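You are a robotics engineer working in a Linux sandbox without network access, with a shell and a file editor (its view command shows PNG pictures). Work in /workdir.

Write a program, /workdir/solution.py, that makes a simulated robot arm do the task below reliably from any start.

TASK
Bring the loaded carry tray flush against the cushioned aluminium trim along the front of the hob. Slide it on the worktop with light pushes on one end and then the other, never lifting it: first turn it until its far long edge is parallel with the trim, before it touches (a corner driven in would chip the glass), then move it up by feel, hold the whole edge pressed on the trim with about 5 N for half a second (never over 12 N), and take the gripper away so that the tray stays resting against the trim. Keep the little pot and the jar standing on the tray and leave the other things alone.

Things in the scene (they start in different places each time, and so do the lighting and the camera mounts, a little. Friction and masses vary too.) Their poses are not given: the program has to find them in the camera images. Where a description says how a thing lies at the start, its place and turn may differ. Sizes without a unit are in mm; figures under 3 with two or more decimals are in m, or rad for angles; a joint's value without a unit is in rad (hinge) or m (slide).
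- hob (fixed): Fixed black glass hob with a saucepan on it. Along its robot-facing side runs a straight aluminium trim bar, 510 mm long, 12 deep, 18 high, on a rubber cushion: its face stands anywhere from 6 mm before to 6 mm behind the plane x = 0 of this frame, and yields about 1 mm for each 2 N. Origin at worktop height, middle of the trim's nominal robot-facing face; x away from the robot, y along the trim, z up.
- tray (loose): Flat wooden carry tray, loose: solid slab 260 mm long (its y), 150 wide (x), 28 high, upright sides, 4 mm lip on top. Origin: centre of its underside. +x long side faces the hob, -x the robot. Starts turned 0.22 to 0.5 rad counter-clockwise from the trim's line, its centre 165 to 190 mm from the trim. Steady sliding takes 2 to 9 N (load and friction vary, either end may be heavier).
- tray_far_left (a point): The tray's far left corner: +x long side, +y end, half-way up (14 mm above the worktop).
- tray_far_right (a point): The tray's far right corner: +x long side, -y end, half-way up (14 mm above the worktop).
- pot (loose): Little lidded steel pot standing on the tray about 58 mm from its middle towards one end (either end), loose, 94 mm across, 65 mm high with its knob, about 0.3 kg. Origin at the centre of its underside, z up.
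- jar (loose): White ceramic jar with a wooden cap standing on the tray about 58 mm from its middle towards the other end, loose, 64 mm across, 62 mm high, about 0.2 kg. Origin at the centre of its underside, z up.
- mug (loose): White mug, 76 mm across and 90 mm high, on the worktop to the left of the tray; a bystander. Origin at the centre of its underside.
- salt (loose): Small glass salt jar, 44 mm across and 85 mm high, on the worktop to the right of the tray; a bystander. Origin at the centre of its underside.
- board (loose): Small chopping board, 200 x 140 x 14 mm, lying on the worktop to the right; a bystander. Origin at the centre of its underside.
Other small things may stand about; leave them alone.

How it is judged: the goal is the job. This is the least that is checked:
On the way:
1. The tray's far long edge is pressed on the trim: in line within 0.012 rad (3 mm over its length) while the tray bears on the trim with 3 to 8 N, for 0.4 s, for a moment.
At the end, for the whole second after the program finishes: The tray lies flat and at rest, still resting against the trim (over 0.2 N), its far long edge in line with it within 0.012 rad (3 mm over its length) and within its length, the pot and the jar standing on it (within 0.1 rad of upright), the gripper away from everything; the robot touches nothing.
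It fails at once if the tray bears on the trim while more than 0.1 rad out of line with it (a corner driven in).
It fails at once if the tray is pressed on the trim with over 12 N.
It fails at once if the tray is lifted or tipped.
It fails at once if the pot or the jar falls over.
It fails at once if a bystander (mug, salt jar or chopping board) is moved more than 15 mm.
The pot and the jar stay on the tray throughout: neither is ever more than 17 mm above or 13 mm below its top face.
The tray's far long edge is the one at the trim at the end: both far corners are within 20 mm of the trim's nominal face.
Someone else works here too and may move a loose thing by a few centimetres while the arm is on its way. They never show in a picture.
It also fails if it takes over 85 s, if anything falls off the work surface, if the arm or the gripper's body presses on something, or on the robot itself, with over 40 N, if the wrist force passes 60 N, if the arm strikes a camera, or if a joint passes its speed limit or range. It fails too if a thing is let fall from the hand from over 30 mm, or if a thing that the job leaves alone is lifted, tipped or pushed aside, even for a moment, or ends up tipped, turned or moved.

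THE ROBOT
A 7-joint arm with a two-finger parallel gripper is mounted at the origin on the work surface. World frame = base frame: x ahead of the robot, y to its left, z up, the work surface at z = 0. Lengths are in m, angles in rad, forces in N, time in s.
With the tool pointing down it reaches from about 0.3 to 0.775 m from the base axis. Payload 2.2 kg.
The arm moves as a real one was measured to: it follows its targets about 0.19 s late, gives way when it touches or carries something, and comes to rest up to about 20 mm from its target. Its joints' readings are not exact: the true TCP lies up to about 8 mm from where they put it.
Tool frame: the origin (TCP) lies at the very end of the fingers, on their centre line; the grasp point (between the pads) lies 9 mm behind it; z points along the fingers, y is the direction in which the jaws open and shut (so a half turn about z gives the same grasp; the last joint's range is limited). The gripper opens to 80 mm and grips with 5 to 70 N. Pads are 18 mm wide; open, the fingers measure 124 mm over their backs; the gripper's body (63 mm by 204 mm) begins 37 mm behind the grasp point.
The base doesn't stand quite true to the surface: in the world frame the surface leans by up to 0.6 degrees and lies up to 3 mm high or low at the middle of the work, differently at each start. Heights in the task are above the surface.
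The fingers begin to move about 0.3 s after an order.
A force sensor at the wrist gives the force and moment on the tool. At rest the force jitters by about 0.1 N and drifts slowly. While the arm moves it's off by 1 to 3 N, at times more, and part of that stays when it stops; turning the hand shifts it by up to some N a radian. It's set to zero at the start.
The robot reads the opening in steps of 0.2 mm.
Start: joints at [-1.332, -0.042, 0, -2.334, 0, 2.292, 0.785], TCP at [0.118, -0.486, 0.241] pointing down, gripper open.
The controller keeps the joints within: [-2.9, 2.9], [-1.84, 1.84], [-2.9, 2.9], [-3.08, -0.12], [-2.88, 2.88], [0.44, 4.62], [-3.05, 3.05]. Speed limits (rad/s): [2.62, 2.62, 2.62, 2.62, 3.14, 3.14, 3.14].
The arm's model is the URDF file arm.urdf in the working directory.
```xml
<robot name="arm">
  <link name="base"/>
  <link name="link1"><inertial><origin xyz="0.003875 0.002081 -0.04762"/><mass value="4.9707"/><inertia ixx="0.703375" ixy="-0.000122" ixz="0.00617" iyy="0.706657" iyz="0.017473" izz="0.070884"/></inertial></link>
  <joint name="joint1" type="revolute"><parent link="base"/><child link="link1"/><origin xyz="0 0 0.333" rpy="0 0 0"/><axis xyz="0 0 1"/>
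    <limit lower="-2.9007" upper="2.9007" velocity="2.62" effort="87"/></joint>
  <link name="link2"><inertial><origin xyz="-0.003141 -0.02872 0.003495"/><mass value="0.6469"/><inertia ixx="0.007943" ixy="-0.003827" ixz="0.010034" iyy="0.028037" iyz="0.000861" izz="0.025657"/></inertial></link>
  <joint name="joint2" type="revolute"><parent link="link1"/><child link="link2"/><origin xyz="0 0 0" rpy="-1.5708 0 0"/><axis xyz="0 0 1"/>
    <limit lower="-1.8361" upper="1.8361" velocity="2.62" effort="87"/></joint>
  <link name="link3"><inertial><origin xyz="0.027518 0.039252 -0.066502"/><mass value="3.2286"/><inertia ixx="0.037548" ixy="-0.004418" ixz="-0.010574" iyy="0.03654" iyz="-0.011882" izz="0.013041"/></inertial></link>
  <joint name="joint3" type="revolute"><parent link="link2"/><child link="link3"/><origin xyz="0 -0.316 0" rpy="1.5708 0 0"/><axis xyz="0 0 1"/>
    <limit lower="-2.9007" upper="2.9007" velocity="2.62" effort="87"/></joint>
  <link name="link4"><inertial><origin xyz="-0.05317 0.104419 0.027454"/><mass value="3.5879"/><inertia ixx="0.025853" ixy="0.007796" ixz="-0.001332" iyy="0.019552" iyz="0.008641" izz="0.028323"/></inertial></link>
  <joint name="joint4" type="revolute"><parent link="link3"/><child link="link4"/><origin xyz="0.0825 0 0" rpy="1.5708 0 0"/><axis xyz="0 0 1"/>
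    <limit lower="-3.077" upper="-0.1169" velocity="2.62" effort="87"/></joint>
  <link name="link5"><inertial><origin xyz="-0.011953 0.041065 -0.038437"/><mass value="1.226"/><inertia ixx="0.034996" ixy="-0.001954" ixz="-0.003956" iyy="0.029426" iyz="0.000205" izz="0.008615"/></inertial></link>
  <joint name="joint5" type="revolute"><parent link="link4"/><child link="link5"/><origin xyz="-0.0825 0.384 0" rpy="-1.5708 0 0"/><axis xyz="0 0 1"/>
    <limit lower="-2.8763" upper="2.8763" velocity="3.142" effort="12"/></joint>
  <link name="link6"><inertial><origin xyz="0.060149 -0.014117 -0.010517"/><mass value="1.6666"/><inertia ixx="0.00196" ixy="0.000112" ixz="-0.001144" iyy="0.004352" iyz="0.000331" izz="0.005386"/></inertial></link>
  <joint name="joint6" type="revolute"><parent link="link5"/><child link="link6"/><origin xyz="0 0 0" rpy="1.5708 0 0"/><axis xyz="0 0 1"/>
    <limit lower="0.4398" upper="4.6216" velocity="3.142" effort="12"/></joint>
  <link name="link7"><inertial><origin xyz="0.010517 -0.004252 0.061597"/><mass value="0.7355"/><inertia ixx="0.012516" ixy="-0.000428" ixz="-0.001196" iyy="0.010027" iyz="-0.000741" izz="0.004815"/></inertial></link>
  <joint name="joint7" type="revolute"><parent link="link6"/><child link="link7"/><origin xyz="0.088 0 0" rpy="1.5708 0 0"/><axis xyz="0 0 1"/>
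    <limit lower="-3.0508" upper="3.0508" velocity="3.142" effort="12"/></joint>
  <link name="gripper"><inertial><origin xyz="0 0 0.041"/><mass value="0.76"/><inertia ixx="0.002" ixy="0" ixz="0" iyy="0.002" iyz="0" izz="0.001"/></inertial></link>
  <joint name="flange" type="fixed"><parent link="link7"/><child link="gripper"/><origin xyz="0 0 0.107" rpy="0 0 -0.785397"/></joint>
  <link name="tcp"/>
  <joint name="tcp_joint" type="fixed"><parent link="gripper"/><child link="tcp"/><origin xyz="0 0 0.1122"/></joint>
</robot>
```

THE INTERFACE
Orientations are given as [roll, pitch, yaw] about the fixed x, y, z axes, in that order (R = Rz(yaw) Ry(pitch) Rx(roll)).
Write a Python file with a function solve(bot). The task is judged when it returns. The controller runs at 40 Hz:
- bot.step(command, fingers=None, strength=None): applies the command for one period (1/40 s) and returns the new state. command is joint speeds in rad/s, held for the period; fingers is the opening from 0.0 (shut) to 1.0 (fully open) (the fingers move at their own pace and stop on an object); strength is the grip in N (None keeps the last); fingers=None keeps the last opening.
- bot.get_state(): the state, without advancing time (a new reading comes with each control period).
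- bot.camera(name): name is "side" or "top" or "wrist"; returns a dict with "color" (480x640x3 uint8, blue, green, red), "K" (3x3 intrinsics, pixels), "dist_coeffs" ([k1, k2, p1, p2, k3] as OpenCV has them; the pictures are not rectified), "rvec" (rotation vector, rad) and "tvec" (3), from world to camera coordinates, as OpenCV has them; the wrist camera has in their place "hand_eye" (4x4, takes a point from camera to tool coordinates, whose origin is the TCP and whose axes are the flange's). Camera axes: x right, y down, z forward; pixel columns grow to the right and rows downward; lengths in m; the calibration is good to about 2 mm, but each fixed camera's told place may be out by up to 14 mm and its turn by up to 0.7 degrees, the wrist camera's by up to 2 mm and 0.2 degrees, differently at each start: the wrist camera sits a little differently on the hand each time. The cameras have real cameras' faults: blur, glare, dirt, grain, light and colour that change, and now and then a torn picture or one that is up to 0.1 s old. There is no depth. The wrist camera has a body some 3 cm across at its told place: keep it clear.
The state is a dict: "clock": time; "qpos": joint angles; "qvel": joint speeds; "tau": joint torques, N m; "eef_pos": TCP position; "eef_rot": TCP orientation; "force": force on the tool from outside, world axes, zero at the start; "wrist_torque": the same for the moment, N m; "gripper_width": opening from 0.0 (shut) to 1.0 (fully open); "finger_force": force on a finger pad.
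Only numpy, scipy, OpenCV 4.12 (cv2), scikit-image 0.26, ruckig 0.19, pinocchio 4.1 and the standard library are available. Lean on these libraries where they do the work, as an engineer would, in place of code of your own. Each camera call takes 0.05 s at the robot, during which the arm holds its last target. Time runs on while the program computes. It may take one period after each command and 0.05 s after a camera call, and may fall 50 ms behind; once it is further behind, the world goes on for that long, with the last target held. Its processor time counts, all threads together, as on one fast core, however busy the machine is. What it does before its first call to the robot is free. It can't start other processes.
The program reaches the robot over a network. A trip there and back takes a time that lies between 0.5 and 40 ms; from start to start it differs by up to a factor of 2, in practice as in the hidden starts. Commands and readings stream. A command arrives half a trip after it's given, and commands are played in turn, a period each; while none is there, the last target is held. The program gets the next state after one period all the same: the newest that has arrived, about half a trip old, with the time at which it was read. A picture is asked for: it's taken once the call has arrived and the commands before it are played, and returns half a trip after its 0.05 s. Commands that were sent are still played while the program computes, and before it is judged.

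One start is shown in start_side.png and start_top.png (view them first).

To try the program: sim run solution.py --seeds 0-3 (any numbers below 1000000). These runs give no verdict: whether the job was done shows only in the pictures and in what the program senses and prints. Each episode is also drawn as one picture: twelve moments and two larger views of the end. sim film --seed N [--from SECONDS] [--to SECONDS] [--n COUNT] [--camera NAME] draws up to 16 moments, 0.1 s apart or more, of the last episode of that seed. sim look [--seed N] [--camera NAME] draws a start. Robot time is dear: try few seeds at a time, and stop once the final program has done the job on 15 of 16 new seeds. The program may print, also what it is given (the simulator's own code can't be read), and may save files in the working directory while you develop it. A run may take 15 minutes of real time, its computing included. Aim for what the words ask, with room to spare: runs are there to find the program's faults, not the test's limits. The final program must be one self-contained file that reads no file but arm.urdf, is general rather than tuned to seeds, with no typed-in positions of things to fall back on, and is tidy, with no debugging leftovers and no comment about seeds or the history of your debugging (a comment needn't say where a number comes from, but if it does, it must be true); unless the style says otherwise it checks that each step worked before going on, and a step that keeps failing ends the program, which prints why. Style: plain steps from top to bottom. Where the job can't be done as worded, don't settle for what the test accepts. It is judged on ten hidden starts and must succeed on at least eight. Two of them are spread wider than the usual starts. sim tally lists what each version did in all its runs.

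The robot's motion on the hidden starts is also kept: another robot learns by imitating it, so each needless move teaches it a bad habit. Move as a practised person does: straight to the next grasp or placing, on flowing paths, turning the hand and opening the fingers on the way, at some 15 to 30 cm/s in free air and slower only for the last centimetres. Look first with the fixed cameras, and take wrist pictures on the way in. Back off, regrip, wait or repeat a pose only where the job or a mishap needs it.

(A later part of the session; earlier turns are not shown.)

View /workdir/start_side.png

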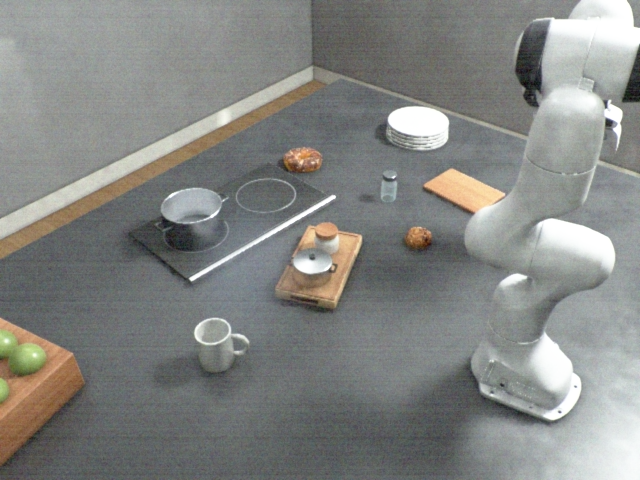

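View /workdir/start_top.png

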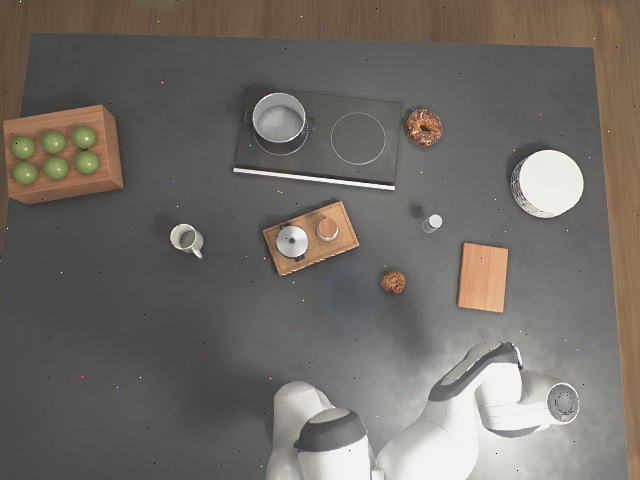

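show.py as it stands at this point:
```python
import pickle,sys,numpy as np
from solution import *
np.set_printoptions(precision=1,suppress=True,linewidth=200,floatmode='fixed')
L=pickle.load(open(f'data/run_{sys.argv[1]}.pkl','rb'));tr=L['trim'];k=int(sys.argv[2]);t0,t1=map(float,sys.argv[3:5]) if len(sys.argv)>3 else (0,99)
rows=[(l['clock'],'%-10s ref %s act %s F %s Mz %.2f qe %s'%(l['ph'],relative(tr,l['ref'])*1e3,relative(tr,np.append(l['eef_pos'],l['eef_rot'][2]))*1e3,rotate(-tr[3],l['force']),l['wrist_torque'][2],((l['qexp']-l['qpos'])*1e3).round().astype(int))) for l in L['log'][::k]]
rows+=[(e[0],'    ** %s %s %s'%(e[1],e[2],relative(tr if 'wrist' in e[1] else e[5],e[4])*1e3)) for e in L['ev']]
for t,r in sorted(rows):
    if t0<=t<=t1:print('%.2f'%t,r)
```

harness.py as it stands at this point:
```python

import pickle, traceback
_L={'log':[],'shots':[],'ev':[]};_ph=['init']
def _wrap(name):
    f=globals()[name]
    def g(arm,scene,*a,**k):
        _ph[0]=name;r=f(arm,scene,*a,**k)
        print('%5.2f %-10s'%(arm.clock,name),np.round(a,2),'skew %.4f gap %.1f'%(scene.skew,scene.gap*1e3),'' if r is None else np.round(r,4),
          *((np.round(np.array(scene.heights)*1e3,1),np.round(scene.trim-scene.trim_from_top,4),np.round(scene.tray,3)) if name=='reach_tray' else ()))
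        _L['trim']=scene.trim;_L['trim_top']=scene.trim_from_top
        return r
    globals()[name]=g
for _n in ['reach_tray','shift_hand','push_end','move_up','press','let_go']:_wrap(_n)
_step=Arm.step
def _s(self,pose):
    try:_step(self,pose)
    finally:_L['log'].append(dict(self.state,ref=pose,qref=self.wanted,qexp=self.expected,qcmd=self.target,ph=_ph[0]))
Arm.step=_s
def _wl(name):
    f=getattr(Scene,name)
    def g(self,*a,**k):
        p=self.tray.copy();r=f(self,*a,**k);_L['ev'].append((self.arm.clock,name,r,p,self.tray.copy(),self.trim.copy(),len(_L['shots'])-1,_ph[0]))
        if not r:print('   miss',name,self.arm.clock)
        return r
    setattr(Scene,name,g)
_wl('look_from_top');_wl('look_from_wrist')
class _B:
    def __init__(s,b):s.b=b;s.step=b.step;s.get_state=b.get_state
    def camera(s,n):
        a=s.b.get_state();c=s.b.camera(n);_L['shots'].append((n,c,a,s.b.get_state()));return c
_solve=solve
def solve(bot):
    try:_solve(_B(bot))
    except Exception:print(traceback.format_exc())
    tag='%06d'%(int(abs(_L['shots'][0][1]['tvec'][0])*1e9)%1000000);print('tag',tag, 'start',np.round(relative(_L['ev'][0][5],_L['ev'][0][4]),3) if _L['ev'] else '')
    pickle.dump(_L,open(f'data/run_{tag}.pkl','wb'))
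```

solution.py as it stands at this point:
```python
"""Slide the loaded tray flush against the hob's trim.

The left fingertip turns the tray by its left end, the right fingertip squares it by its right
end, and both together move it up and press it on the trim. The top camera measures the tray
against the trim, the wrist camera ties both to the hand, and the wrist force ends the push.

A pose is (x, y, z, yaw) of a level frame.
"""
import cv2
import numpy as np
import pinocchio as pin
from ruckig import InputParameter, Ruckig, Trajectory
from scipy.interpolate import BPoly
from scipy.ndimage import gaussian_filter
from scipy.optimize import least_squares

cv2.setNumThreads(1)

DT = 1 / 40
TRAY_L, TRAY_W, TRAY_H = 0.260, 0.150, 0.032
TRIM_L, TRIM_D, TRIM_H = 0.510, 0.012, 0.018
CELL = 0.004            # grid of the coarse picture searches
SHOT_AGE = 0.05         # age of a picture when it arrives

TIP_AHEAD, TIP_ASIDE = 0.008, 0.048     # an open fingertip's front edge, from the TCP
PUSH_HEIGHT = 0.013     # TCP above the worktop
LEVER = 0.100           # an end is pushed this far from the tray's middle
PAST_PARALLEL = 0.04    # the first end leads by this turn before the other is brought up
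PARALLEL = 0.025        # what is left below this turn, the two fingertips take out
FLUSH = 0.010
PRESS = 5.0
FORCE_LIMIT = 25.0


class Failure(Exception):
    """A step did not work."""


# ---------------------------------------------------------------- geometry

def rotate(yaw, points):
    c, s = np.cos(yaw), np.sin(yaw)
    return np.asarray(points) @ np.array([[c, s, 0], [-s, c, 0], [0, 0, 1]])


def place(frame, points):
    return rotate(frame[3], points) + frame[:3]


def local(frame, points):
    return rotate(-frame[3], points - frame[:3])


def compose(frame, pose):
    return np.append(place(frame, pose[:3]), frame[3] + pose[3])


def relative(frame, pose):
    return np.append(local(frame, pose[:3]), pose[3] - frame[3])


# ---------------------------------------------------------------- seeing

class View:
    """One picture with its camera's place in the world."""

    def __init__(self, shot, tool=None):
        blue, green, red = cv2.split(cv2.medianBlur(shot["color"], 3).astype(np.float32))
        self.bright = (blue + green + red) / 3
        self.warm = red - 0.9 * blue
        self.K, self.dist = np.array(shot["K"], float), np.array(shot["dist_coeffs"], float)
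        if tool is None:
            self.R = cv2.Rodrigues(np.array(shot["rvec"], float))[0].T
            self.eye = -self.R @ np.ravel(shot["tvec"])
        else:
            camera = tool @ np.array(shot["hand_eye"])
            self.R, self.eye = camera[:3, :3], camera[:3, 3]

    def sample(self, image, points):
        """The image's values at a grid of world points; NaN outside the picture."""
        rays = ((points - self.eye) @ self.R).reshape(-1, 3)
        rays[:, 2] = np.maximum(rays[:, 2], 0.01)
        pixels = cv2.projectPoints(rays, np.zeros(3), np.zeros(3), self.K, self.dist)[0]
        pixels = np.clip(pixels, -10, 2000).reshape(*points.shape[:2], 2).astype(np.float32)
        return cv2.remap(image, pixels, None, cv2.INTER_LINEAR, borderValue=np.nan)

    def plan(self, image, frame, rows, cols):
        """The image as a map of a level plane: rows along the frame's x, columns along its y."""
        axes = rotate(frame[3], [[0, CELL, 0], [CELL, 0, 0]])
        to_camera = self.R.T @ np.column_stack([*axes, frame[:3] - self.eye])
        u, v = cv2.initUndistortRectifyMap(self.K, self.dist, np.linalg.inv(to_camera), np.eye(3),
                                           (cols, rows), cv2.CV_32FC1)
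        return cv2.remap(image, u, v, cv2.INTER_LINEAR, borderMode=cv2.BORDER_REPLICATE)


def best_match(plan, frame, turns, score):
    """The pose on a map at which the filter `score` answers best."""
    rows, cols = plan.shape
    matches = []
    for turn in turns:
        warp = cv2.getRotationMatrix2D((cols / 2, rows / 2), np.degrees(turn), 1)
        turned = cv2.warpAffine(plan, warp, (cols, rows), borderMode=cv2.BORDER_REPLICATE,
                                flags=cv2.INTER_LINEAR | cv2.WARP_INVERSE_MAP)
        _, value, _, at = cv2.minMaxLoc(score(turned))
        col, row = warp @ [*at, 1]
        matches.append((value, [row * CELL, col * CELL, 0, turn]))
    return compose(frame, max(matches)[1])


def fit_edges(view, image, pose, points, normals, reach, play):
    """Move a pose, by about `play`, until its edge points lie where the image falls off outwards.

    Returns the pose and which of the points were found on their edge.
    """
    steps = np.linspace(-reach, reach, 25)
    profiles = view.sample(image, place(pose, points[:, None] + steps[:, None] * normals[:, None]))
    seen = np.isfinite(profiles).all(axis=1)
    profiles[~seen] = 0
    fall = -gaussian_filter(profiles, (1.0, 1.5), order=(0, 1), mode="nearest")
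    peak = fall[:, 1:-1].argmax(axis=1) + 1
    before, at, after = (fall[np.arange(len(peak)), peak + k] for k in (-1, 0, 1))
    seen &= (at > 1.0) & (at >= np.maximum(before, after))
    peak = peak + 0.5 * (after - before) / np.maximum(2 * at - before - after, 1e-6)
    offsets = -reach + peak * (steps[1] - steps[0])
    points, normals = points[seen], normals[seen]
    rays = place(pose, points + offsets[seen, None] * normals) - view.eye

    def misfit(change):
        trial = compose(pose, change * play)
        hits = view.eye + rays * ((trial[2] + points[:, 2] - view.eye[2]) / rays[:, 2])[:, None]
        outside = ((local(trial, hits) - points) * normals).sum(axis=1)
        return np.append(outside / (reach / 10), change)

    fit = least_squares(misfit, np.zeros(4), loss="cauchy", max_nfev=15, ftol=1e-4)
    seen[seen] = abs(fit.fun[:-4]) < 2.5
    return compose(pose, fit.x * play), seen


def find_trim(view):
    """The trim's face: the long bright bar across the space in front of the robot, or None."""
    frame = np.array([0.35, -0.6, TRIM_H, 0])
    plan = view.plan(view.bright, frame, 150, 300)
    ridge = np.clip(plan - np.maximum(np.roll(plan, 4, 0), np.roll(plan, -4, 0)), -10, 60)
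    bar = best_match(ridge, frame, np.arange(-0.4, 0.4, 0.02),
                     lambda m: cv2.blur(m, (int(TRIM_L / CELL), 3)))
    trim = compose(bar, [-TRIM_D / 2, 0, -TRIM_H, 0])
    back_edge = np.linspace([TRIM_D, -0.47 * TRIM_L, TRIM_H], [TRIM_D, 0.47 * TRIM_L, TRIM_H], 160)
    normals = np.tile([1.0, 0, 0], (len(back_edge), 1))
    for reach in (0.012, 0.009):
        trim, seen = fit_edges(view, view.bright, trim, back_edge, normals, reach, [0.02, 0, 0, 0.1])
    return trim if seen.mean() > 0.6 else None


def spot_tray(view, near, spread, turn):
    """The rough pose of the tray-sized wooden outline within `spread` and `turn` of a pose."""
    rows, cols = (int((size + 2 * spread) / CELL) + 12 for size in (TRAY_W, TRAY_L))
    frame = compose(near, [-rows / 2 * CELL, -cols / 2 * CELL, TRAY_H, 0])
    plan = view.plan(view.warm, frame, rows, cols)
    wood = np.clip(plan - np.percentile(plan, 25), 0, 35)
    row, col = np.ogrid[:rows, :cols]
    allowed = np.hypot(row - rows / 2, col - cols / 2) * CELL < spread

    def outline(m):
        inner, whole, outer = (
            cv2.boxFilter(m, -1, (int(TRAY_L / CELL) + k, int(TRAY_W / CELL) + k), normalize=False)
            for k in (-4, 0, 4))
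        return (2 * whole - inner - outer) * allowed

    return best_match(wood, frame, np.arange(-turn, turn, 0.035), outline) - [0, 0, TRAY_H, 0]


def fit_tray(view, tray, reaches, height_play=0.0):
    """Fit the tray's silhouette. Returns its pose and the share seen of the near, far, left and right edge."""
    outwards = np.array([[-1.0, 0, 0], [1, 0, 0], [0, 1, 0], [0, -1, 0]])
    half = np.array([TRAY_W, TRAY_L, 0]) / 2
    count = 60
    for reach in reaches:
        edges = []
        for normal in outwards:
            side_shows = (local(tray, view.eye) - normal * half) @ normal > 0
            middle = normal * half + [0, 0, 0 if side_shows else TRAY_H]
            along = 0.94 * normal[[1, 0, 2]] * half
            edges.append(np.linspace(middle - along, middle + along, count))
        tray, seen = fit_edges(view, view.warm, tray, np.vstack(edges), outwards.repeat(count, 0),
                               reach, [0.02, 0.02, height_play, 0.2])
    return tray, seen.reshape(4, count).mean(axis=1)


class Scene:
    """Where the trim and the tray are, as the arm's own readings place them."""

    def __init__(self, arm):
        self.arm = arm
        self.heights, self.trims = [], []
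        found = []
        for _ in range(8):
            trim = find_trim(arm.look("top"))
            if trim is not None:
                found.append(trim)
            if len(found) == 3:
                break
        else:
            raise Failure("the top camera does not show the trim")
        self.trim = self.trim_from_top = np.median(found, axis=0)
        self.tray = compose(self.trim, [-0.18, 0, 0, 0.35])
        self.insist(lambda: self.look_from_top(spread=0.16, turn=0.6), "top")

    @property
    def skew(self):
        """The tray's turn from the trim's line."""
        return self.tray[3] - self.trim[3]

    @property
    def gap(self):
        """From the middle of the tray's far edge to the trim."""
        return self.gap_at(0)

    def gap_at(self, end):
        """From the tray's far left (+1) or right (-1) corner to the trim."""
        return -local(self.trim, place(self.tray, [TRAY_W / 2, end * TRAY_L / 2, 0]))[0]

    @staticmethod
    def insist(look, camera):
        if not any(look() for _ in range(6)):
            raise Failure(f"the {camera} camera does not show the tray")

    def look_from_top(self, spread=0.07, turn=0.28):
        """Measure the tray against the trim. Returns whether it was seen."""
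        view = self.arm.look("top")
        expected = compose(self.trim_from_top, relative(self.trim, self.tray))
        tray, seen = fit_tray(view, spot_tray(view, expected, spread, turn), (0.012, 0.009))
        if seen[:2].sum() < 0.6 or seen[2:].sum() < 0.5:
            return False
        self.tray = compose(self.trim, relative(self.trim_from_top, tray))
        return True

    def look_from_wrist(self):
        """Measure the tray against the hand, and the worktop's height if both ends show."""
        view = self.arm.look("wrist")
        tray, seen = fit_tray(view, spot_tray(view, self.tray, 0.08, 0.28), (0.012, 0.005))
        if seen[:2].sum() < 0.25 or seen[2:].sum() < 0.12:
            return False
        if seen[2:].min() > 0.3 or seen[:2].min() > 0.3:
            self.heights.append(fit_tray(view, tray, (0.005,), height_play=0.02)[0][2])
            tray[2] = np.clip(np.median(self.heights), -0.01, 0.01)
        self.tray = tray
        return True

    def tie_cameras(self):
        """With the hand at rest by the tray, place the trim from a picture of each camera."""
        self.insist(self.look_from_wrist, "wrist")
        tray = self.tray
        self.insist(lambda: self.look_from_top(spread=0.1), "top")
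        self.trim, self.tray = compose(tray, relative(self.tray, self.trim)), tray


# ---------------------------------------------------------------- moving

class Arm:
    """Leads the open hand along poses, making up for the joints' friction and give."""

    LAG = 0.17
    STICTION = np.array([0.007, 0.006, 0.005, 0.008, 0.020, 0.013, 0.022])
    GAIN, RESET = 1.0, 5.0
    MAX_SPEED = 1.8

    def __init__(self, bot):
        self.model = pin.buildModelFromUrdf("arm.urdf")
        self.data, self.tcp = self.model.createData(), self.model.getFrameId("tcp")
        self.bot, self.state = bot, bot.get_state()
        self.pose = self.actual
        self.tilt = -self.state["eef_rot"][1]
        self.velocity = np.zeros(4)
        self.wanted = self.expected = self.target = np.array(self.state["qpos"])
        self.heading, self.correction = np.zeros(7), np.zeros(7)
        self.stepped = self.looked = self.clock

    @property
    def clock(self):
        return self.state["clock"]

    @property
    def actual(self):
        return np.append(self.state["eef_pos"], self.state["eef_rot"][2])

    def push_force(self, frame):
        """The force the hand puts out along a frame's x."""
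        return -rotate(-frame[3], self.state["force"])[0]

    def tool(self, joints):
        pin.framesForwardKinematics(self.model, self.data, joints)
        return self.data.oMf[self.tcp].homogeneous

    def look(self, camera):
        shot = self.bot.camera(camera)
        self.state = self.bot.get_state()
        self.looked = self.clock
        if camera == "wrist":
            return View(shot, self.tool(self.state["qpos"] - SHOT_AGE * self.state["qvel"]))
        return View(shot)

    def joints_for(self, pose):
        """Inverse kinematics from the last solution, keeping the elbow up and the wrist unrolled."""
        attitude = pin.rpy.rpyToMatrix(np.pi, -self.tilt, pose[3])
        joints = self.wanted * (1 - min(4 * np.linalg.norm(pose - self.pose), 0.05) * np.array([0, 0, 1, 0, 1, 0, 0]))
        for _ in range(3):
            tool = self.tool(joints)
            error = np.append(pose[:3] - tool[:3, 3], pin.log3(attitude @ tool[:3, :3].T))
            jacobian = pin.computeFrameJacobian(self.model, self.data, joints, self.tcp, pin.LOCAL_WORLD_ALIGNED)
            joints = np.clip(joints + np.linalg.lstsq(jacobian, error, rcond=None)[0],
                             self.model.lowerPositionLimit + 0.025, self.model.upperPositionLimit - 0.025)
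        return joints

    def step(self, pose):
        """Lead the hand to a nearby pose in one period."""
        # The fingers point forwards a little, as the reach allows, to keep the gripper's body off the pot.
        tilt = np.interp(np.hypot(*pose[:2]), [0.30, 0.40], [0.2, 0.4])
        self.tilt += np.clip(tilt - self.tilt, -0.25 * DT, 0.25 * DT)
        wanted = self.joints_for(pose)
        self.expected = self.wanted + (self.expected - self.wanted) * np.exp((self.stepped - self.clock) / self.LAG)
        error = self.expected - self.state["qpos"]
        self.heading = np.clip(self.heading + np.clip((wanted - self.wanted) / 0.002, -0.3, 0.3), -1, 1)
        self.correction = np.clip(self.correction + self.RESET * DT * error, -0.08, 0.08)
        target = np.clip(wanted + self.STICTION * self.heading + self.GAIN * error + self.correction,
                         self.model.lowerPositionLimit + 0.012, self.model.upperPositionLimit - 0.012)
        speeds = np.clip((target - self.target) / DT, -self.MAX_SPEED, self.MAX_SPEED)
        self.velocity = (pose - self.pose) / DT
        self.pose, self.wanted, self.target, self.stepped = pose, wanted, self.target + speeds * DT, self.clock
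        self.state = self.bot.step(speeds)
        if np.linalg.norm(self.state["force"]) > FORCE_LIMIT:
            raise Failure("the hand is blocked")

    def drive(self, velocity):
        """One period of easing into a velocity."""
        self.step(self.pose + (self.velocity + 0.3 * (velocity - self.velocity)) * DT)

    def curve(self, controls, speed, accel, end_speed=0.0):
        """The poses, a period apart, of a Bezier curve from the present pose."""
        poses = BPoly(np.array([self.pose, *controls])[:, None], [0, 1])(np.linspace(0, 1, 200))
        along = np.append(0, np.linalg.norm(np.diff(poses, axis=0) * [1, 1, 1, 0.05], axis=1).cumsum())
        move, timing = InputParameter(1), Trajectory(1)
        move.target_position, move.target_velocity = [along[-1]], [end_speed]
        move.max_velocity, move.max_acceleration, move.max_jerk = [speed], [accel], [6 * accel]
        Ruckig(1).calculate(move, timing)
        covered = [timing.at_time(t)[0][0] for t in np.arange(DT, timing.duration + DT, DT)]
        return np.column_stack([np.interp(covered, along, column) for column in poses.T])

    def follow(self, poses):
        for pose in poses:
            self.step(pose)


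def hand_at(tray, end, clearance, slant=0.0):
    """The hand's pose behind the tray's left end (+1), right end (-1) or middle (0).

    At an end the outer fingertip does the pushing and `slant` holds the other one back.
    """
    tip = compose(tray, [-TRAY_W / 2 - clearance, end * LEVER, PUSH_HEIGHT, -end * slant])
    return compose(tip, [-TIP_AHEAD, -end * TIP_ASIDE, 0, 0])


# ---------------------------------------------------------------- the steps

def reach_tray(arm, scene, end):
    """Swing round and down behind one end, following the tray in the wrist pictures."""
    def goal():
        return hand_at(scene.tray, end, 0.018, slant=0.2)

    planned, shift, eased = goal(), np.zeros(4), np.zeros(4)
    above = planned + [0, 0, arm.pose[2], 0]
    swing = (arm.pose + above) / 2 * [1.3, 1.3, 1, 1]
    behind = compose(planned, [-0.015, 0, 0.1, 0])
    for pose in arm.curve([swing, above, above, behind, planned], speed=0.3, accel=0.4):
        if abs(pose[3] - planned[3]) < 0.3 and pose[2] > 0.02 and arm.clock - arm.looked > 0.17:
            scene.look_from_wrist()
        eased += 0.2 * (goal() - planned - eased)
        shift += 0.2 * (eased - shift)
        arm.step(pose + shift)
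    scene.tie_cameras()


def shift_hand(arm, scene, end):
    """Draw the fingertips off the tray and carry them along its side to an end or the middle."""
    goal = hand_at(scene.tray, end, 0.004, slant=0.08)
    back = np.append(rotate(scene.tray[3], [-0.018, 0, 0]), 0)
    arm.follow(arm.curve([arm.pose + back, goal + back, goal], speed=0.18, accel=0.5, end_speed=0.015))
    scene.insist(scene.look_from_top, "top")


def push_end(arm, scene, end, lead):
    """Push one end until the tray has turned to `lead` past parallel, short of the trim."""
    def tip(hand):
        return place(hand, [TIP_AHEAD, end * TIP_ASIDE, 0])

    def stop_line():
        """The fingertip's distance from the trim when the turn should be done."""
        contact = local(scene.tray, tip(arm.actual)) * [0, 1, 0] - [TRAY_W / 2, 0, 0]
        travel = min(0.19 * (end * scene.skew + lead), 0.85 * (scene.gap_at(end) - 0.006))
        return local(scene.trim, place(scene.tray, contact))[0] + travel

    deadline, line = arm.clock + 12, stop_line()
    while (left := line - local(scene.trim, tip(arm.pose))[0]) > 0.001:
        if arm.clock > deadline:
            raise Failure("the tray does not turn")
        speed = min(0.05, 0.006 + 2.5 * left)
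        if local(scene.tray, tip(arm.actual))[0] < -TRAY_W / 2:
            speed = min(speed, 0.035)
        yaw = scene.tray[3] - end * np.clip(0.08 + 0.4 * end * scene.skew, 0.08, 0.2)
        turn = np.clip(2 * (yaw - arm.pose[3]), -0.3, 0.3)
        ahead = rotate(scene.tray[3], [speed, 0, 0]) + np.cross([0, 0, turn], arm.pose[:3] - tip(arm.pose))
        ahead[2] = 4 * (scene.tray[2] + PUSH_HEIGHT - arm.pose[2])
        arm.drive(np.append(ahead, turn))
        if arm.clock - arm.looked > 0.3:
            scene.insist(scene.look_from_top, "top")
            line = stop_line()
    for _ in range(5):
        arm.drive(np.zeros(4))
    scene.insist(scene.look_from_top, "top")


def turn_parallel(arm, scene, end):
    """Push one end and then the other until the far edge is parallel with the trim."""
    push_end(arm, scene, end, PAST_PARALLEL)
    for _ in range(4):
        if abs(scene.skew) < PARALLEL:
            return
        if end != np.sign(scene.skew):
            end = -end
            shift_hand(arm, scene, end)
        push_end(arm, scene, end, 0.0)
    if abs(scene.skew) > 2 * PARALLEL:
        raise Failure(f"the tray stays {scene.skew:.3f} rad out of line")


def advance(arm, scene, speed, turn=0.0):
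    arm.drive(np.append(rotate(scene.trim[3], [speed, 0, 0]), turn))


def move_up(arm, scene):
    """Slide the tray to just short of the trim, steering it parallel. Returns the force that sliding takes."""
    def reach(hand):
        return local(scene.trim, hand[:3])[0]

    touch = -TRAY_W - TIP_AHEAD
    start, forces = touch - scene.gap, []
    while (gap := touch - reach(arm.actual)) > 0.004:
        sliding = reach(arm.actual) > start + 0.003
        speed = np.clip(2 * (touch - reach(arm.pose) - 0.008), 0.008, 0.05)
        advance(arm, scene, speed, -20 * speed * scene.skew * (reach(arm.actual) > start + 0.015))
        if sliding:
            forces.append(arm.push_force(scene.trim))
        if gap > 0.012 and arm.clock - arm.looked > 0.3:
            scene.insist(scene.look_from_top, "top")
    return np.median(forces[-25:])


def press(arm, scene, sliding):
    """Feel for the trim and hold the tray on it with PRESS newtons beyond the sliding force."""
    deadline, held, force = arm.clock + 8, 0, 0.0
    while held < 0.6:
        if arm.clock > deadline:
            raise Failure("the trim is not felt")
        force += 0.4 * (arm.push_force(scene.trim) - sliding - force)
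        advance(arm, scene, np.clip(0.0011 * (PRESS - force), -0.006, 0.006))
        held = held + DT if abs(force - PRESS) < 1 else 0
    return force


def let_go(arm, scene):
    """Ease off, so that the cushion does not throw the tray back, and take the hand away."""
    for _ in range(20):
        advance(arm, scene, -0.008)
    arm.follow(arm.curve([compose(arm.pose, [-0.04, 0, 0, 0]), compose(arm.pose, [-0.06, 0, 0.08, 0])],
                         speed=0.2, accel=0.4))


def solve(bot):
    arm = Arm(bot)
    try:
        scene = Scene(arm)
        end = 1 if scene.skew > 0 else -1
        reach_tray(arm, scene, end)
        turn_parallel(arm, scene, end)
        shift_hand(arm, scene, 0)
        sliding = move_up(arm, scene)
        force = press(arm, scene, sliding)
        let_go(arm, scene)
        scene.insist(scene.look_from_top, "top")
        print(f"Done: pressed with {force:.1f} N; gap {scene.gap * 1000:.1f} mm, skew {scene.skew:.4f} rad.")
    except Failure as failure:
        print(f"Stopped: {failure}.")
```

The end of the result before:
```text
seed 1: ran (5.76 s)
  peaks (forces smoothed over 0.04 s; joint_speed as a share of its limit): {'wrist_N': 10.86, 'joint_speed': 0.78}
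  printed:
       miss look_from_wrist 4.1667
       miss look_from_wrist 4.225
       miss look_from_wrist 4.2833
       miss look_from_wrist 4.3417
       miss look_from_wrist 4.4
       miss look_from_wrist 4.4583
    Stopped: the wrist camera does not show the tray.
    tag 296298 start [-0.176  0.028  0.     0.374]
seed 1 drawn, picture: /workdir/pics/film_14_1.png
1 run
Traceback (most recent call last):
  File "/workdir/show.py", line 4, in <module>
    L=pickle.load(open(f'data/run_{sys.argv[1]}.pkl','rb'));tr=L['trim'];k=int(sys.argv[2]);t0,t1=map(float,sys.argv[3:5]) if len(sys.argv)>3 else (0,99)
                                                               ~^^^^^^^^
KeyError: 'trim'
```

```bash
cd /workdir; sed -i "s/tr=L\['trim'\]/tr=L['ev'][-1][5]/" show.py; python3 show.py 296298 5; cat > ov.py <<'E'
import pickle,sys,numpy as np
from solution import *
L=pickle.load(open(f'data/run_{sys.argv[1]}.pkl','rb'));t0,t1=map(float,sys.argv[2:4])
class B:
    def get_state(s):return L['shots'][0][2]
A=Arm(B());o=[]
for t,n,r,p,q,trim,i,ph in L['ev']:
    if not t0<=t<=t1:continue
    n,c,a,b=L['shots'][i];im=c['color'].copy()
    v=View(c,A.tool(b['qpos']-SHOT_AGE*b['qvel'])) if n=='wrist' else View(c)
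    if n=='top':q=compose(L['ev'][0][5],relative(trim,q))
    P=place(q,[[x*.075,y*.13,z] for z in(0,.032) for x,y in[(1,1),(1,-1),(-1,-1),(-1,1)]])
    uv=cv2.projectPoints((P-v.eye)@v.R,np.zeros(3),np.zeros(3),v.K,v.dist*(n=='top'))[0].reshape(2,4,2)
    if n=='top':
        c0=(uv.mean((0,1))-[80,60]).astype(int);im=cv2.resize(im[c0[1]:c0[1]+120,c0[0]:c0[0]+160],None,fx=4,fy=4);uv=(uv-c0+.5)*4-.5
    cv2.polylines(im,uv.round().astype(np.int32),True,(0,255,0) if r else (0,0,255),1);cv2.putText(im,'%.2f'%t,(5,25),0,.8,(0,255,255),2);o.append(im)
o=o[:12];o+=[o[0]*0]*(-len(o)%3)
cv2.imwrite('pics/o.png',cv2.resize(np.vstack([np.hstack(o[i:i+3]) for i in range(0,len(o),3)]),None,fx=.75,fy=.75,interpolation=cv2.INTER_AREA))
E
python3 ov.py 296298 0 4.25
```

View /workdir/pics/o.png

```text
0.23     ** look_from_top True [-176.4   27.6    0.0  373.6]
0.26 reach_tray ref [ -624.8  -413.0   237.4 -1418.9] act [ -624.8  -413.0   237.5 -1418.9] F [-0.1  0.0 -0.0] Mz -0.00 qe [0 0 0 0 0 0 0]
0.38 reach_tray ref [ -623.7  -412.3   237.5 -1415.1] act [ -624.7  -413.4   237.6 -1419.0] F [-0.3  0.2 -0.4] Mz 0.01 qe [ 0 -5  0 -9  0 12  0]
0.51 reach_tray ref [ -618.2  -408.8   237.6 -1396.6] act [ -622.9  -418.0   237.2 -1413.0] F [-0.6 -0.1  1.0] Mz 0.01 qe [  2 -17   0 -19   0   1   1]
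0.63 reach_tray ref [ -607.8  -401.9   237.9 -1360.1] act [ -616.3  -416.3   233.6 -1392.4] F [-0.4 -0.6 -0.6] Mz -0.00 qe [  1 -25  -3 -16   1 -15   2]
0.76 reach_tray ref [ -592.5  -391.0   238.3 -1305.4] act [ -606.4  -405.3   231.7 -1365.4] F [-0.2  0.3 -1.7] Mz -0.01 qe [ -1 -20  -3  -5   2 -12  -6]
0.88 reach_tray ref [ -572.8  -375.7   238.9 -1232.5] act [ -593.2  -393.0   236.4 -1315.0] F [-0.5  0.1 -0.3] Mz -0.02 qe [-2 -3 -3  3  0 -7 -3]
1.01 reach_tray ref [ -549.2  -355.5   239.7 -1141.3] act [ -575.7  -379.1   242.3 -1244.6] F [-0.9 -0.7  1.1] Mz -0.02 qe [-1 12 -3  7 -2 -6  5]
1.13 reach_tray ref [ -523.3  -330.5   240.5 -1035.9] act [ -552.9  -359.3   241.9 -1158.8] F [-0.9  0.2  0.3] Mz -0.01 qe [-2 13 -5 10 -3 -7  6]
1.26 reach_tray ref [-497.9 -303.5  241.3 -927.5] act [ -526.0  -334.2   237.1 -1056.8] F [ 0.5  0.9 -0.5] Mz 0.00 qe [ -9   3  -7  14  -6 -13   6]
1.38 reach_tray ref [-473.9 -275.2  241.9 -819.8] act [-499.8 -308.1  235.9 -949.7] F [1.6 0.9 0.1] Mz 0.01 qe [-15  -4  -6  14  -9 -16   9]
1.51 reach_tray ref [-451.2 -245.8  242.4 -712.7] act [-478.1 -282.5  240.3 -848.6] F [0.4 0.5 0.2] Mz 0.01 qe [ -9   4  -8  10 -10  -9  11]
1.63 reach_tray ref [-429.7 -215.6  242.6 -606.4] act [-458.2 -254.7  245.1 -744.7] F [-0.5  0.9 -0.1] Mz -0.01 qe [-7 19 -1 12 -8  0 14]
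1.76 reach_tray ref [-409.3 -184.6  242.4 -501.1] act [-436.2 -221.9  245.0 -635.5] F [-0.7  0.4  0.4] Mz 0.00 qe [-19  28   4  20  -7  -3  11]
1.88 reach_tray ref [-390.0 -152.8  241.6 -396.6] act [-414.2 -188.0  241.8 -527.3] F [0.0 2.0 1.2] Mz 0.04 qe [-30  25   4  27  -9 -16   5]
2.01 reach_tray ref [-371.8 -120.5  239.8 -293.2] act [-396.0 -157.1  238.7 -415.7] F [ 0.1  1.0 -0.6] Mz 0.03 qe [-32  18   8  27  -3 -18  10]
2.13 reach_tray ref [-354.7  -87.7  236.4 -191.0] act [-378.4 -129.0  237.9 -311.9] F [-0.8  1.8 -0.1] Mz 0.01 qe [-18  11   3  16   2  -7  13]
2.27     ** look_from_wrist True [-165.1   12.5    0.0  412.6]
2.33 reach_tray ref [-337.9  -56.7  230.3  -86.6] act [-351.5  -79.9  237.3 -177.4] F [1.4 2.0 0.7] Mz 0.07 qe [-29  14  -2   4   0  10  -6]
2.45 reach_tray ref [-319.6  -32.0  219.1   24.9] act [-340.1  -57.2  235.8 -109.2] F [0.1 1.6 0.5] Mz 0.05 qe [-11  30 -15   7   5  24 -26]
2.52     ** look_from_wrist True [-161.4    6.8    0.0  412.7]
2.64 reach_tray ref [-304.4  -10.5  198.6  118.7] act [-323.6  -41.6  225.4   17.9] F [ 0.0 -0.2  1.4] Mz -0.05 qe [ -3  29  14  15   0 -14  24]
2.76     ** look_from_wrist True [-162.7    6.5    0.0  411.9]
2.83 reach_tray ref [-296.1    3.5  167.0  176.5] act [-308.0   -8.5  195.4  109.3] F [0.5 2.0 0.3] Mz 0.10 qe [-19  11  12  12  -8  -4  10]
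3.00     ** look_from_wrist True [-159.4    4.9    0.0  404.4]
3.02 reach_tray ref [-293.1    9.3  130.7  200.7] act [-295.0  -18.5  165.3  138.1] F [-1.1  1.3 -0.7] Mz 0.05 qe [ 203   -7 -149   20  153  -41 -126]
3.15 reach_tray ref [-290.6   10.8   95.9  206.0] act [-283.5  -44.0  152.3  155.0] F [-0.9  0.4  1.4] Mz -0.08 qe [ 305   28 -181   22  424  -86 -318]
3.24     ** look_from_wrist True [-157.1    4.7    0.0  411.4]
3.34 reach_tray ref [-287.7   10.8   66.9  207.7] act [-267.2  -54.0  120.7  210.4] F [ 2.0 -1.0  1.5] Mz -0.05 qe [ 157   22   25  -45  599   37 -397]
3.48     ** look_from_wrist True [-168.0    4.1    0.0  412.1]
3.53 reach_tray ref [-286.0   10.5   44.2  209.6] act [-276.3   10.3   70.5  459.1] F [-2.3  0.6  0.2] Mz 0.04 qe [ -50  -33   64  -18  570   61 -298]
3.66 reach_tray ref [-287.9   10.1   27.7  210.9] act [-284.2   75.5   35.6  572.1] F [ 0.3 11.4 -2.2] Mz 0.27 qe [-153  -70  -35  -15  516   -6 -321]
3.73     ** look_from_wrist True [-155.0   23.8    0.0  440.6]
3.85 reach_tray ref [-284.8   15.6   17.5  221.4] act [-288.1    9.0   17.3  435.3] F [ 1.8  3.3 -2.1] Mz 0.05 qe [ -38  -91   -8  -30  349  -25 -173]
3.98 reach_tray ref [-281.3   21.0   13.4  231.2] act [-285.1  -49.6   22.8  350.9] F [-2.1 -6.6 -1.5] Mz -0.33 qe [126 -45  47 -32 222  75  50]
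4.10 reach_tray ref [-279.5   23.9   13.0  236.5] act [-272.7  -29.4   29.3  323.2] F [-0.2 -6.3  0.3] Mz -0.32 qe [148  27  19 -12  31  85 204]
4.17     ** look_from_wrist False [-155.0   23.8    0.0  440.6]
4.22     ** look_from_wrist False [-155.0   23.8    0.0  440.6]
4.28     ** look_from_wrist False [-155.0   23.8    0.0  440.6]
4.34     ** look_from_wrist False [-155.0   23.8    0.0  440.6]
4.40     ** look_from_wrist False [-155.0   23.8    0.0  440.6]
4.46     ** look_from_wrist False [-155.0   23.8    0.0  440.6]
```

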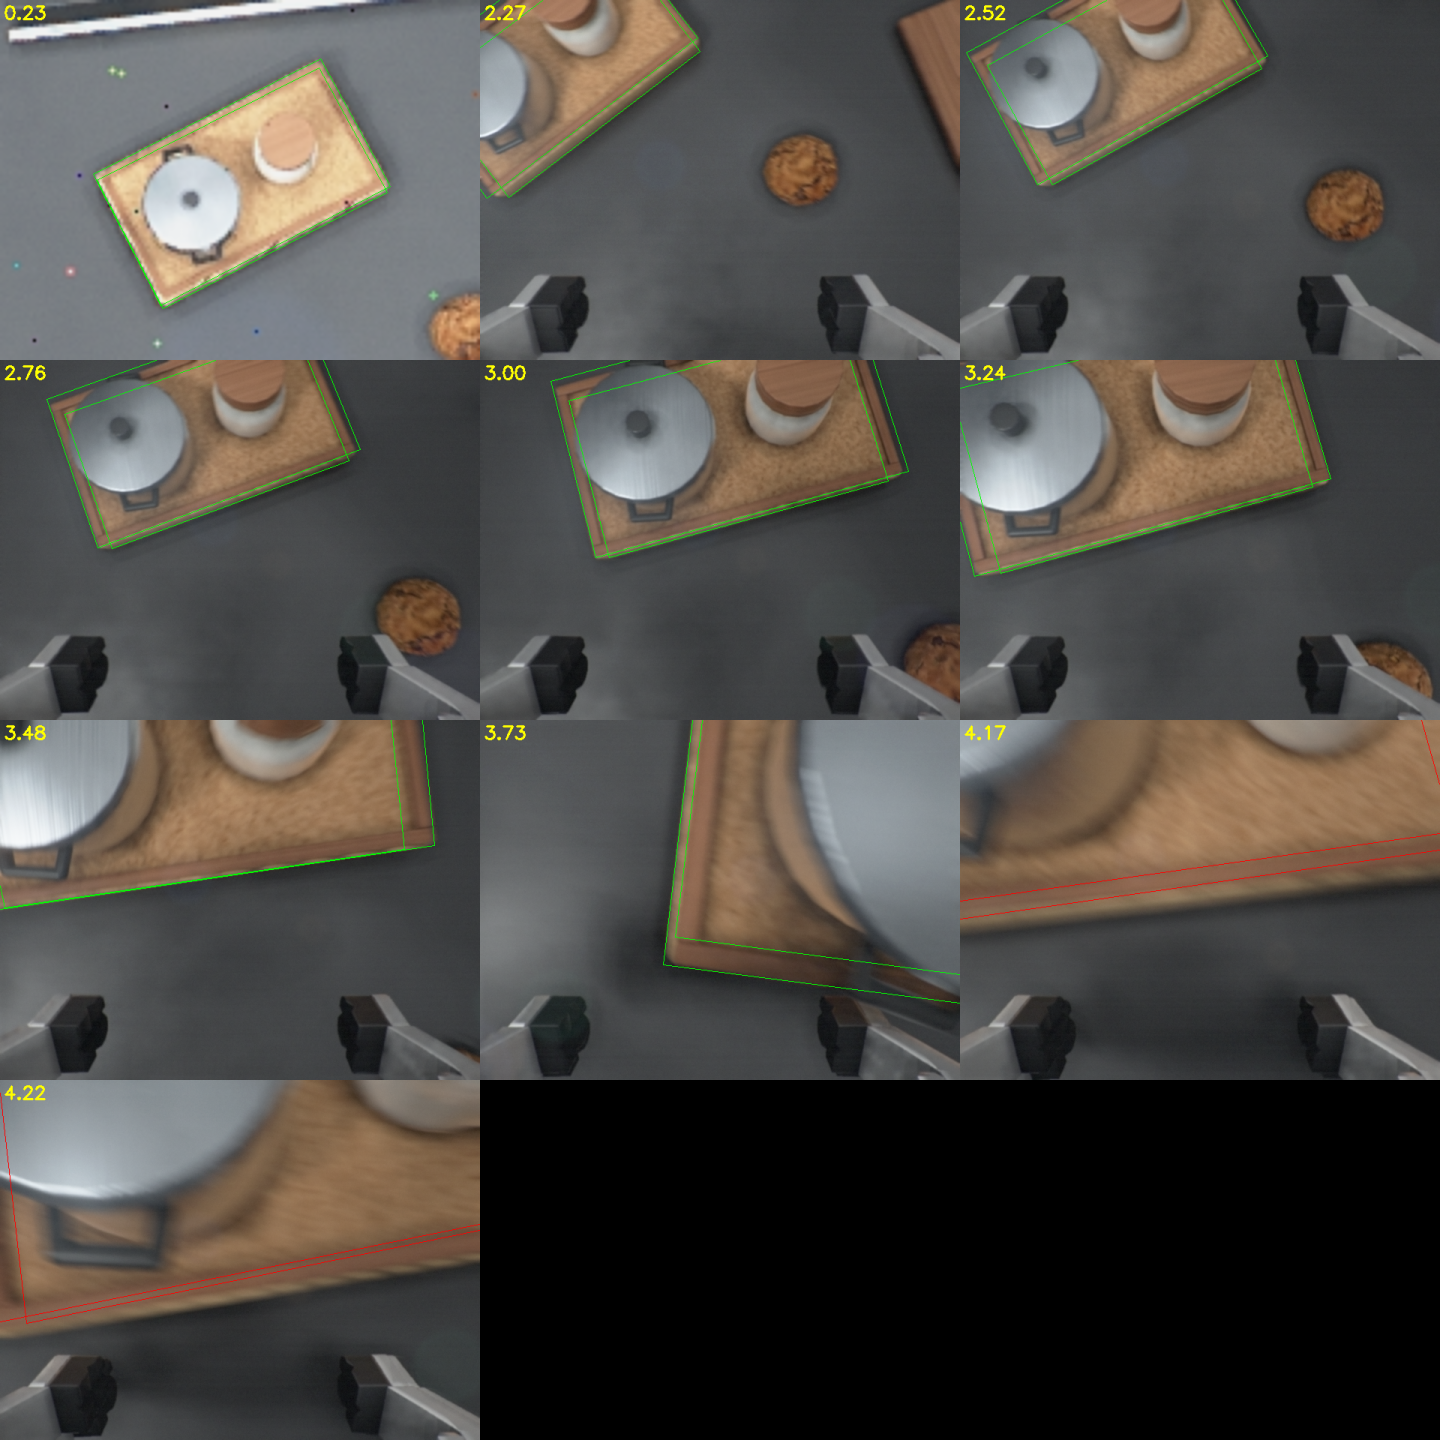

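```bash
cd /workdir; cat > ed.py <<'E'
s=open('solution.py').read()
def between(a,b,new):
    global s
    i=s.index(a);j=s.index(b,i);s=s[:i]+new+s[j:]
def rep(a,b):
    global s
    assert a in s,a
    s=s.replace(a,b)
def save():
    open('solution.py','w').write(s);open('dev.py','w').write(s+open('harness.py').read())
E
cat > e1.py <<'E'
from ed import *
between('class Arm:','    @property\n    def clock','''def bezier(controls, weights, speed, accel, end_speed=0.0):
    """Points, a period apart, along a Bezier curve; `weights` turns its coordinates into metres."""
    points = BPoly(np.array(controls)[:, None], [0, 1])(np.linspace(0, 1, 300))
    along = np.append(0, np.linalg.norm(np.diff(points, axis=0) * weights, axis=1).cumsum())
    move, timing = InputParameter(1), Trajectory(1)
    move.target_position, move.target_velocity = [along[-1]], [end_speed]
    move.max_velocity, move.max_acceleration, move.max_jerk = [speed], [accel], [5 * accel]
    Ruckig(1).calculate(move, timing)
    covered = [timing.at_time(t)[0][0] for t in np.arange(DT, timing.duration + DT, DT)]
    return np.column_stack([np.interp(covered, along, column) for column in points.T])


class Arm:
    """Leads the open hand, making up for the joints' friction and give."""

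    LAG = 0.19
    STICTION = np.array([0.007, 0.006, 0.005, 0.008, 0.020, 0.013, 0.022])
    GAIN, RESET = 0.4, 3.5
    MAX_SPEED = 1.8

    def __init__(self, bot):
        self.model = pin.buildModelFromUrdf("arm.urdf")
        self.data, self.tcp = self.model.createData(), self.model.getFrameId("tcp")
        self.bot, self.state = bot, bot.get_state()
        self.pose, self.velocity = self.actual, np.zeros(4)
        self.wanted = self.halfway = self.expected = self.target = np.array(self.state["qpos"])
        self.heading, self.correction = np.zeros(7), np.zeros(7)
        self.stepped = self.looked = self.clock

''')
between('    def joints_for','def hand_at','''    def within_limits(self, joints, margin):
        return np.clip(joints, self.model.lowerPositionLimit + margin, self.model.upperPositionLimit - margin)

    def joint_change(self, joints, twist):
        jacobian = pin.computeFrameJacobian(self.model, self.data, joints, self.tcp, pin.LOCAL_WORLD_ALIGNED)
        return np.linalg.lstsq(jacobian, twist, rcond=None)[0]

    def joints_for(self, pose, joints, unwind=0.0):
        """Inverse kinematics from nearby joints, taking a share `unwind` out of the arm's two rolls.

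        The fingers point forwards a little, as the reach allows, to keep the gripper's body off the pot.
        """
        tilt = np.interp(np.hypot(*pose[:2]), [0.31, 0.43], [0.2, 0.38])
        attitude = pin.rpy.rpyToMatrix(np.pi, -tilt, pose[3])
        joints = joints * (1 - unwind * np.array([0, 0, 1, 0, 1, 0, 0]))
        for _ in range(40):
            tool = self.tool(joints)
            error = np.append(pose[:3] - tool[:3, 3], pin.log3(attitude @ tool[:3, :3].T))
            if np.linalg.norm(error) < 1e-6:
                break
            change = self.joint_change(joints, error)
            joints = self.within_limits(joints + change / max(1, 5 * abs(change).max()), 0.025)
        return joints

    def lead(self, wanted):
        """Lead the joints to nearby angles in one period."""
        follows = 1 - np.exp(2 * (self.stepped - self.clock) / self.LAG)
        self.halfway = self.halfway + follows * (self.wanted - self.halfway)
        self.expected = self.expected + follows * (self.halfway - self.expected)
        error = self.expected - self.state["qpos"]
        self.heading = np.clip(self.heading + np.clip((wanted - self.wanted) / 0.002, -0.3, 0.3), -1, 1)
        self.correction = np.clip(self.correction + self.RESET * DT * error, -0.09, 0.09)
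        target = wanted + self.STICTION * self.heading + self.GAIN * error + self.correction
        speeds = np.clip((self.within_limits(target, 0.015) - self.target) / DT, -self.MAX_SPEED, self.MAX_SPEED)
        self.wanted, self.target, self.stepped = wanted, self.target + speeds * DT, self.clock
        self.state = self.bot.step(speeds)
        if np.linalg.norm(self.state["force"]) > FORCE_LIMIT:
            raise Failure("the hand is blocked")

    def step(self, pose):
        """Lead the hand to a nearby pose in one period."""
        self.velocity, self.pose = (pose - self.pose) / DT, pose
        self.lead(self.joints_for(pose, self.wanted, unwind=0.1 * np.linalg.norm(self.velocity[:3])))

    def drive(self, velocity):
        """One period of easing into a velocity."""
        self.step(self.pose + (self.velocity + 0.3 * (velocity - self.velocity)) * DT)

    def sweep(self, controls, speed, end_speed=0.0):
        """Lead the hand along a Bezier curve from its present pose."""
        for pose in bezier([self.pose, *controls], [1, 1, 1, 0.05], speed, 0.4, end_speed):
            self.step(pose)


''')
between('def reach_tray','def shift_hand','''def reach_tray(arm, scene, end):
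    """Swing round and down behind one end, following the tray in the wrist pictures."""
    def goal():
        return hand_at(scene.tray, end, 0.018, slant_for(scene.skew, end))

    aim = eased = goal()
    start = arm.wanted
    planned = joints = arm.joints_for(aim, np.append(np.arctan2(aim[1], aim[0]), LOW_POSTURE))
    above = planned + arm.joint_change(planned, [0, 0, 0.2, 0, 0, 0])
    behind = planned + arm.joint_change(planned, [*rotate(aim[3], [-0.015, 0, 0.1]), 0, 0, 0])
    path = bezier([start, (start + above) / 2, above, behind, planned], JOINT_LEVERS, 0.3, 0.4)
    for point in path:
        near = abs(point[0] - planned[0]) < 0.4 and arm.actual[2] > 0.03
        if near and arm.clock - arm.looked > 0.2:
            scene.look_from_wrist()
        eased = eased + 0.25 * (goal() - eased)
        aim = aim + 0.25 * (eased - aim)
        joints = arm.joints_for(aim, joints)
        arm.lead(arm.within_limits(point + joints - planned, 0.025))
    arm.pose = aim
    scene.tie_cameras()


''')
rep("def hand_at(",'''def slant_for(skew, end):
    """How far the hand is turned from the tray's side, so that only one fingertip touches."""
    return 0.08 + 0.4 * max(end * skew, 0)


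def hand_at(''')
rep("FORCE_LIMIT = 25.0\n","""FORCE_LIMIT = 25.0

LOW_POSTURE = [0.45, 0, -2.8, 0, 3.5, 0.785]            # joints 2 to 7, a first guess for a hand near the worktop
JOINT_LEVERS = [0.38, 0.35, 0.1, 0.2, 0.05, 0.05, 0.05]  # rough travel of the hand per radian
""")
rep("arm.follow(arm.curve([arm.pose + back, goal + back, goal], speed=0.18, accel=0.5, end_speed=0.015))","arm.sweep([arm.pose + back, goal + back, goal], speed=0.18, end_speed=0.015)")
between("    arm.follow(arm.curve([compose","\n\ndef solve","    arm.sweep([compose(arm.pose, [-0.04, 0, 0, 0]), compose(arm.pose, [-0.06, 0, 0.08, 0])], speed=0.2)\n")
save()
E
python3 e1.py
python3 - <<'E'
h=open('/workdir/harness.py').read()
h=h.replace("_step=Arm.step","_step=Arm.lead").replace("Arm.step=_s","Arm.lead=_s").replace("ref=pose,","ref=(lambda T:np.append(T[:3,3],np.arctan2(T[1,0],T[0,0])))(self.tool(pose)),")
open('/workdir/harness.py','w').write(h)
E
cat solution.py harness.py > dev.py
cat > k.py <<'E'
from solution import *
np.set_printoptions(precision=2,suppress=True,linewidth=220)
q0=np.array([-1.332,-.042,0,-2.334,0,2.292,.785])
class B:
    def get_state(s):return dict(clock=0,qpos=q0,eef_pos=np.array([.118,-.486,.24]),eef_rot=[3.14,0,-1.33])
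for x,y,yaw,sk in [(.53,0,.46,.37),(.445,.02,.41,.5),(.42,0,.55,.55),(.46,-.15,.6,.5),(.46,.18,.1,.22),(.6,-.15,.6,.5),(.6,.18,.1,.22)]:
    A=Arm(B());Q=[];A.lead=lambda q:(Q.append(q),setattr(A,'wanted',q))
    class S: tray=np.array([x,y,0,yaw]);skew=sk;tie_cameras=lambda:0
    reach_tray(A,S,1);n=len(Q)
    tips=np.array([local(S.tray,(A.tool(q)@[.009,-.048,0,1])[:3]) for q in Q])
    print(n*DT,Q[-1],'vmax',abs(np.diff(Q,axis=0)).max(0)*40,'v',np.linalg.norm(np.diff(tips,axis=0),axis=1)[::12]*40)
    print('   ',[(tips[np.argmax(tips[:,2]<z)]*1e3).round().tolist() for z in(.2,.15,.1,.07,.04,.02)])
    A.sweep([np.array([x+.01,y-.02,.013,yaw-sk])],.06);print('   ',Q[-1],abs(np.diff(Q[n:],axis=0)).max(0)*40)
E
python3 k.py
```

```text
3.0 [-0.15  0.45  0.04 -2.8  -0.23  3.59  0.66] vmax [0.75 0.75 0.13 0.54 0.31 0.81 0.16] v [0.   0.13 0.3  0.42 0.43 0.42 0.28 0.16 0.11 0.04]
    [[-328.0, -195.0, 199.0], [-181.0, -37.0, 149.0], [-121.0, 80.0, 98.0], [-105.0, 97.0, 68.0], [-97.0, 100.0, 38.0], [-93.0, 100.0, 19.0]]
    [-0.16  0.58  0.08 -2.42 -0.13  3.37  0.72] [0.03 0.08 0.03 0.18 0.06 0.13 0.04]
3.575 [ 0.06  0.35 -0.   -3.   -0.04  3.57  0.75] vmax [0.75 0.83 0.02 0.5  0.04 0.81 0.03] v [0.   0.12 0.26 0.35 0.34 0.33 0.32 0.26 0.21 0.21 0.08 0.02]
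    [[-190.0, -167.0, 199.0], [-69.0, 44.0, 150.0], [-68.0, 82.0, 96.0], [-80.0, 92.0, 68.0], [-97.0, 101.0, 38.0], [-93.0, 100.0, 20.0]]
    [ 0.07  0.5  -0.04 -2.68  0.08  3.56  0.84] [0.03 0.08 0.03 0.17 0.07 0.14 0.04]
3.4000000000000004 [-0.04  0.35 -0.13 -3.05 -0.28  3.6   0.64] vmax [0.75 0.81 0.08 0.63 0.3  0.85 0.14] v [0.01 0.1  0.24 0.33 0.34 0.36 0.3  0.22 0.21 0.16 0.08 0.  ]
    [[-263.0, -155.0, 200.0], [-66.0, 15.0, 150.0], [-56.0, 55.0, 97.0], [-64.0, 72.0, 67.0], [-76.0, 86.0, 40.0], [-89.0, 97.0, 19.0]]
    [-0.05  0.49 -0.03 -2.75 -0.09  3.61  0.8 ] [0.05 0.08 0.08 0.15 0.12 0.15 0.11]
3.325 [-0.99  0.43  0.19 -2.78 -0.79  3.41  0.43] vmax [0.7  0.59 1.08 0.9  1.89 1.67 0.47] v [0.   0.06 0.12 0.18 0.31 0.39 0.2  0.13 0.09 0.06 0.02]
    [[-416.0, -65.0, 199.0], [-386.0, -16.0, 146.0], [-315.0, 39.0, 92.0], [-228.0, 74.0, 70.0], [-102.0, 100.0, 40.0], [-93.0, 100.0, 20.0]]
    [-0.77  0.56  0.26 -2.51 -0.4   3.38  0.52] [0.14 0.08 0.08 0.14 0.19 0.07 0.05]
5.2 [ 1.04  0.48 -0.18 -2.71  0.69  3.47  1.06] vmax [0.78 0.82 0.66 0.15 0.44 0.97 0.55] v [0.   0.1  0.23 0.31 0.3  0.29 0.29 0.28 0.27 0.26 0.26 0.25 0.23 0.2  0.13 0.1  0.04 0.  ]
    [[4.0, -199.0, 199.0], [-56.0, 34.0, 150.0], [-122.0, 108.0, 100.0], [-111.0, 106.0, 70.0], [-98.0, 102.0, 39.0], [-93.0, 100.0, 20.0]]
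    [ 0.75  0.56 -0.27 -2.52  0.39  3.39  1.06] [0.13 0.05 0.05 0.11 0.15 0.06 0.02]
2.5 [-1.    0.62  0.42 -2.45 -0.71  3.27  0.5 ] vmax [0.67 0.75 1.51 0.45 1.16 1.23 0.45] v [0.   0.16 0.37 0.69 0.3  0.14 0.1  0.05 0.  ]
    [[-483.0, -23.0, 199.0], [-392.0, 0.0, 149.0], [-203.0, 77.0, 99.0], [-112.0, 102.0, 68.0], [-97.0, 101.0, 38.0], [-93.0, 100.0, 20.0]]
    [-0.65  0.75  0.3  -2.08 -0.36  3.13  0.58] [0.15 0.07 0.07 0.19 0.19 0.08 0.05]
4.625 [ 0.92  0.62 -0.32 -2.39  0.52  3.28  1.01] vmax [0.78 0.81 0.64 0.28 0.19 0.81 0.13] v [0.   0.09 0.21 0.28 0.28 0.28 0.28 0.27 0.27 0.27 0.27 0.28 0.33 0.15 0.07 0.  ]
    [[-208.0, -441.0, 199.0], [-91.0, -111.0, 149.0], [-107.0, 83.0, 96.0], [-102.0, 98.0, 69.0], [-96.0, 100.0, 39.0], [-93.0, 100.0, 20.0]]
    [ 0.63  0.74 -0.3  -2.09  0.32  3.13  1.03] [0.13 0.06 0.02 0.15 0.11 0.08 0.01]
```

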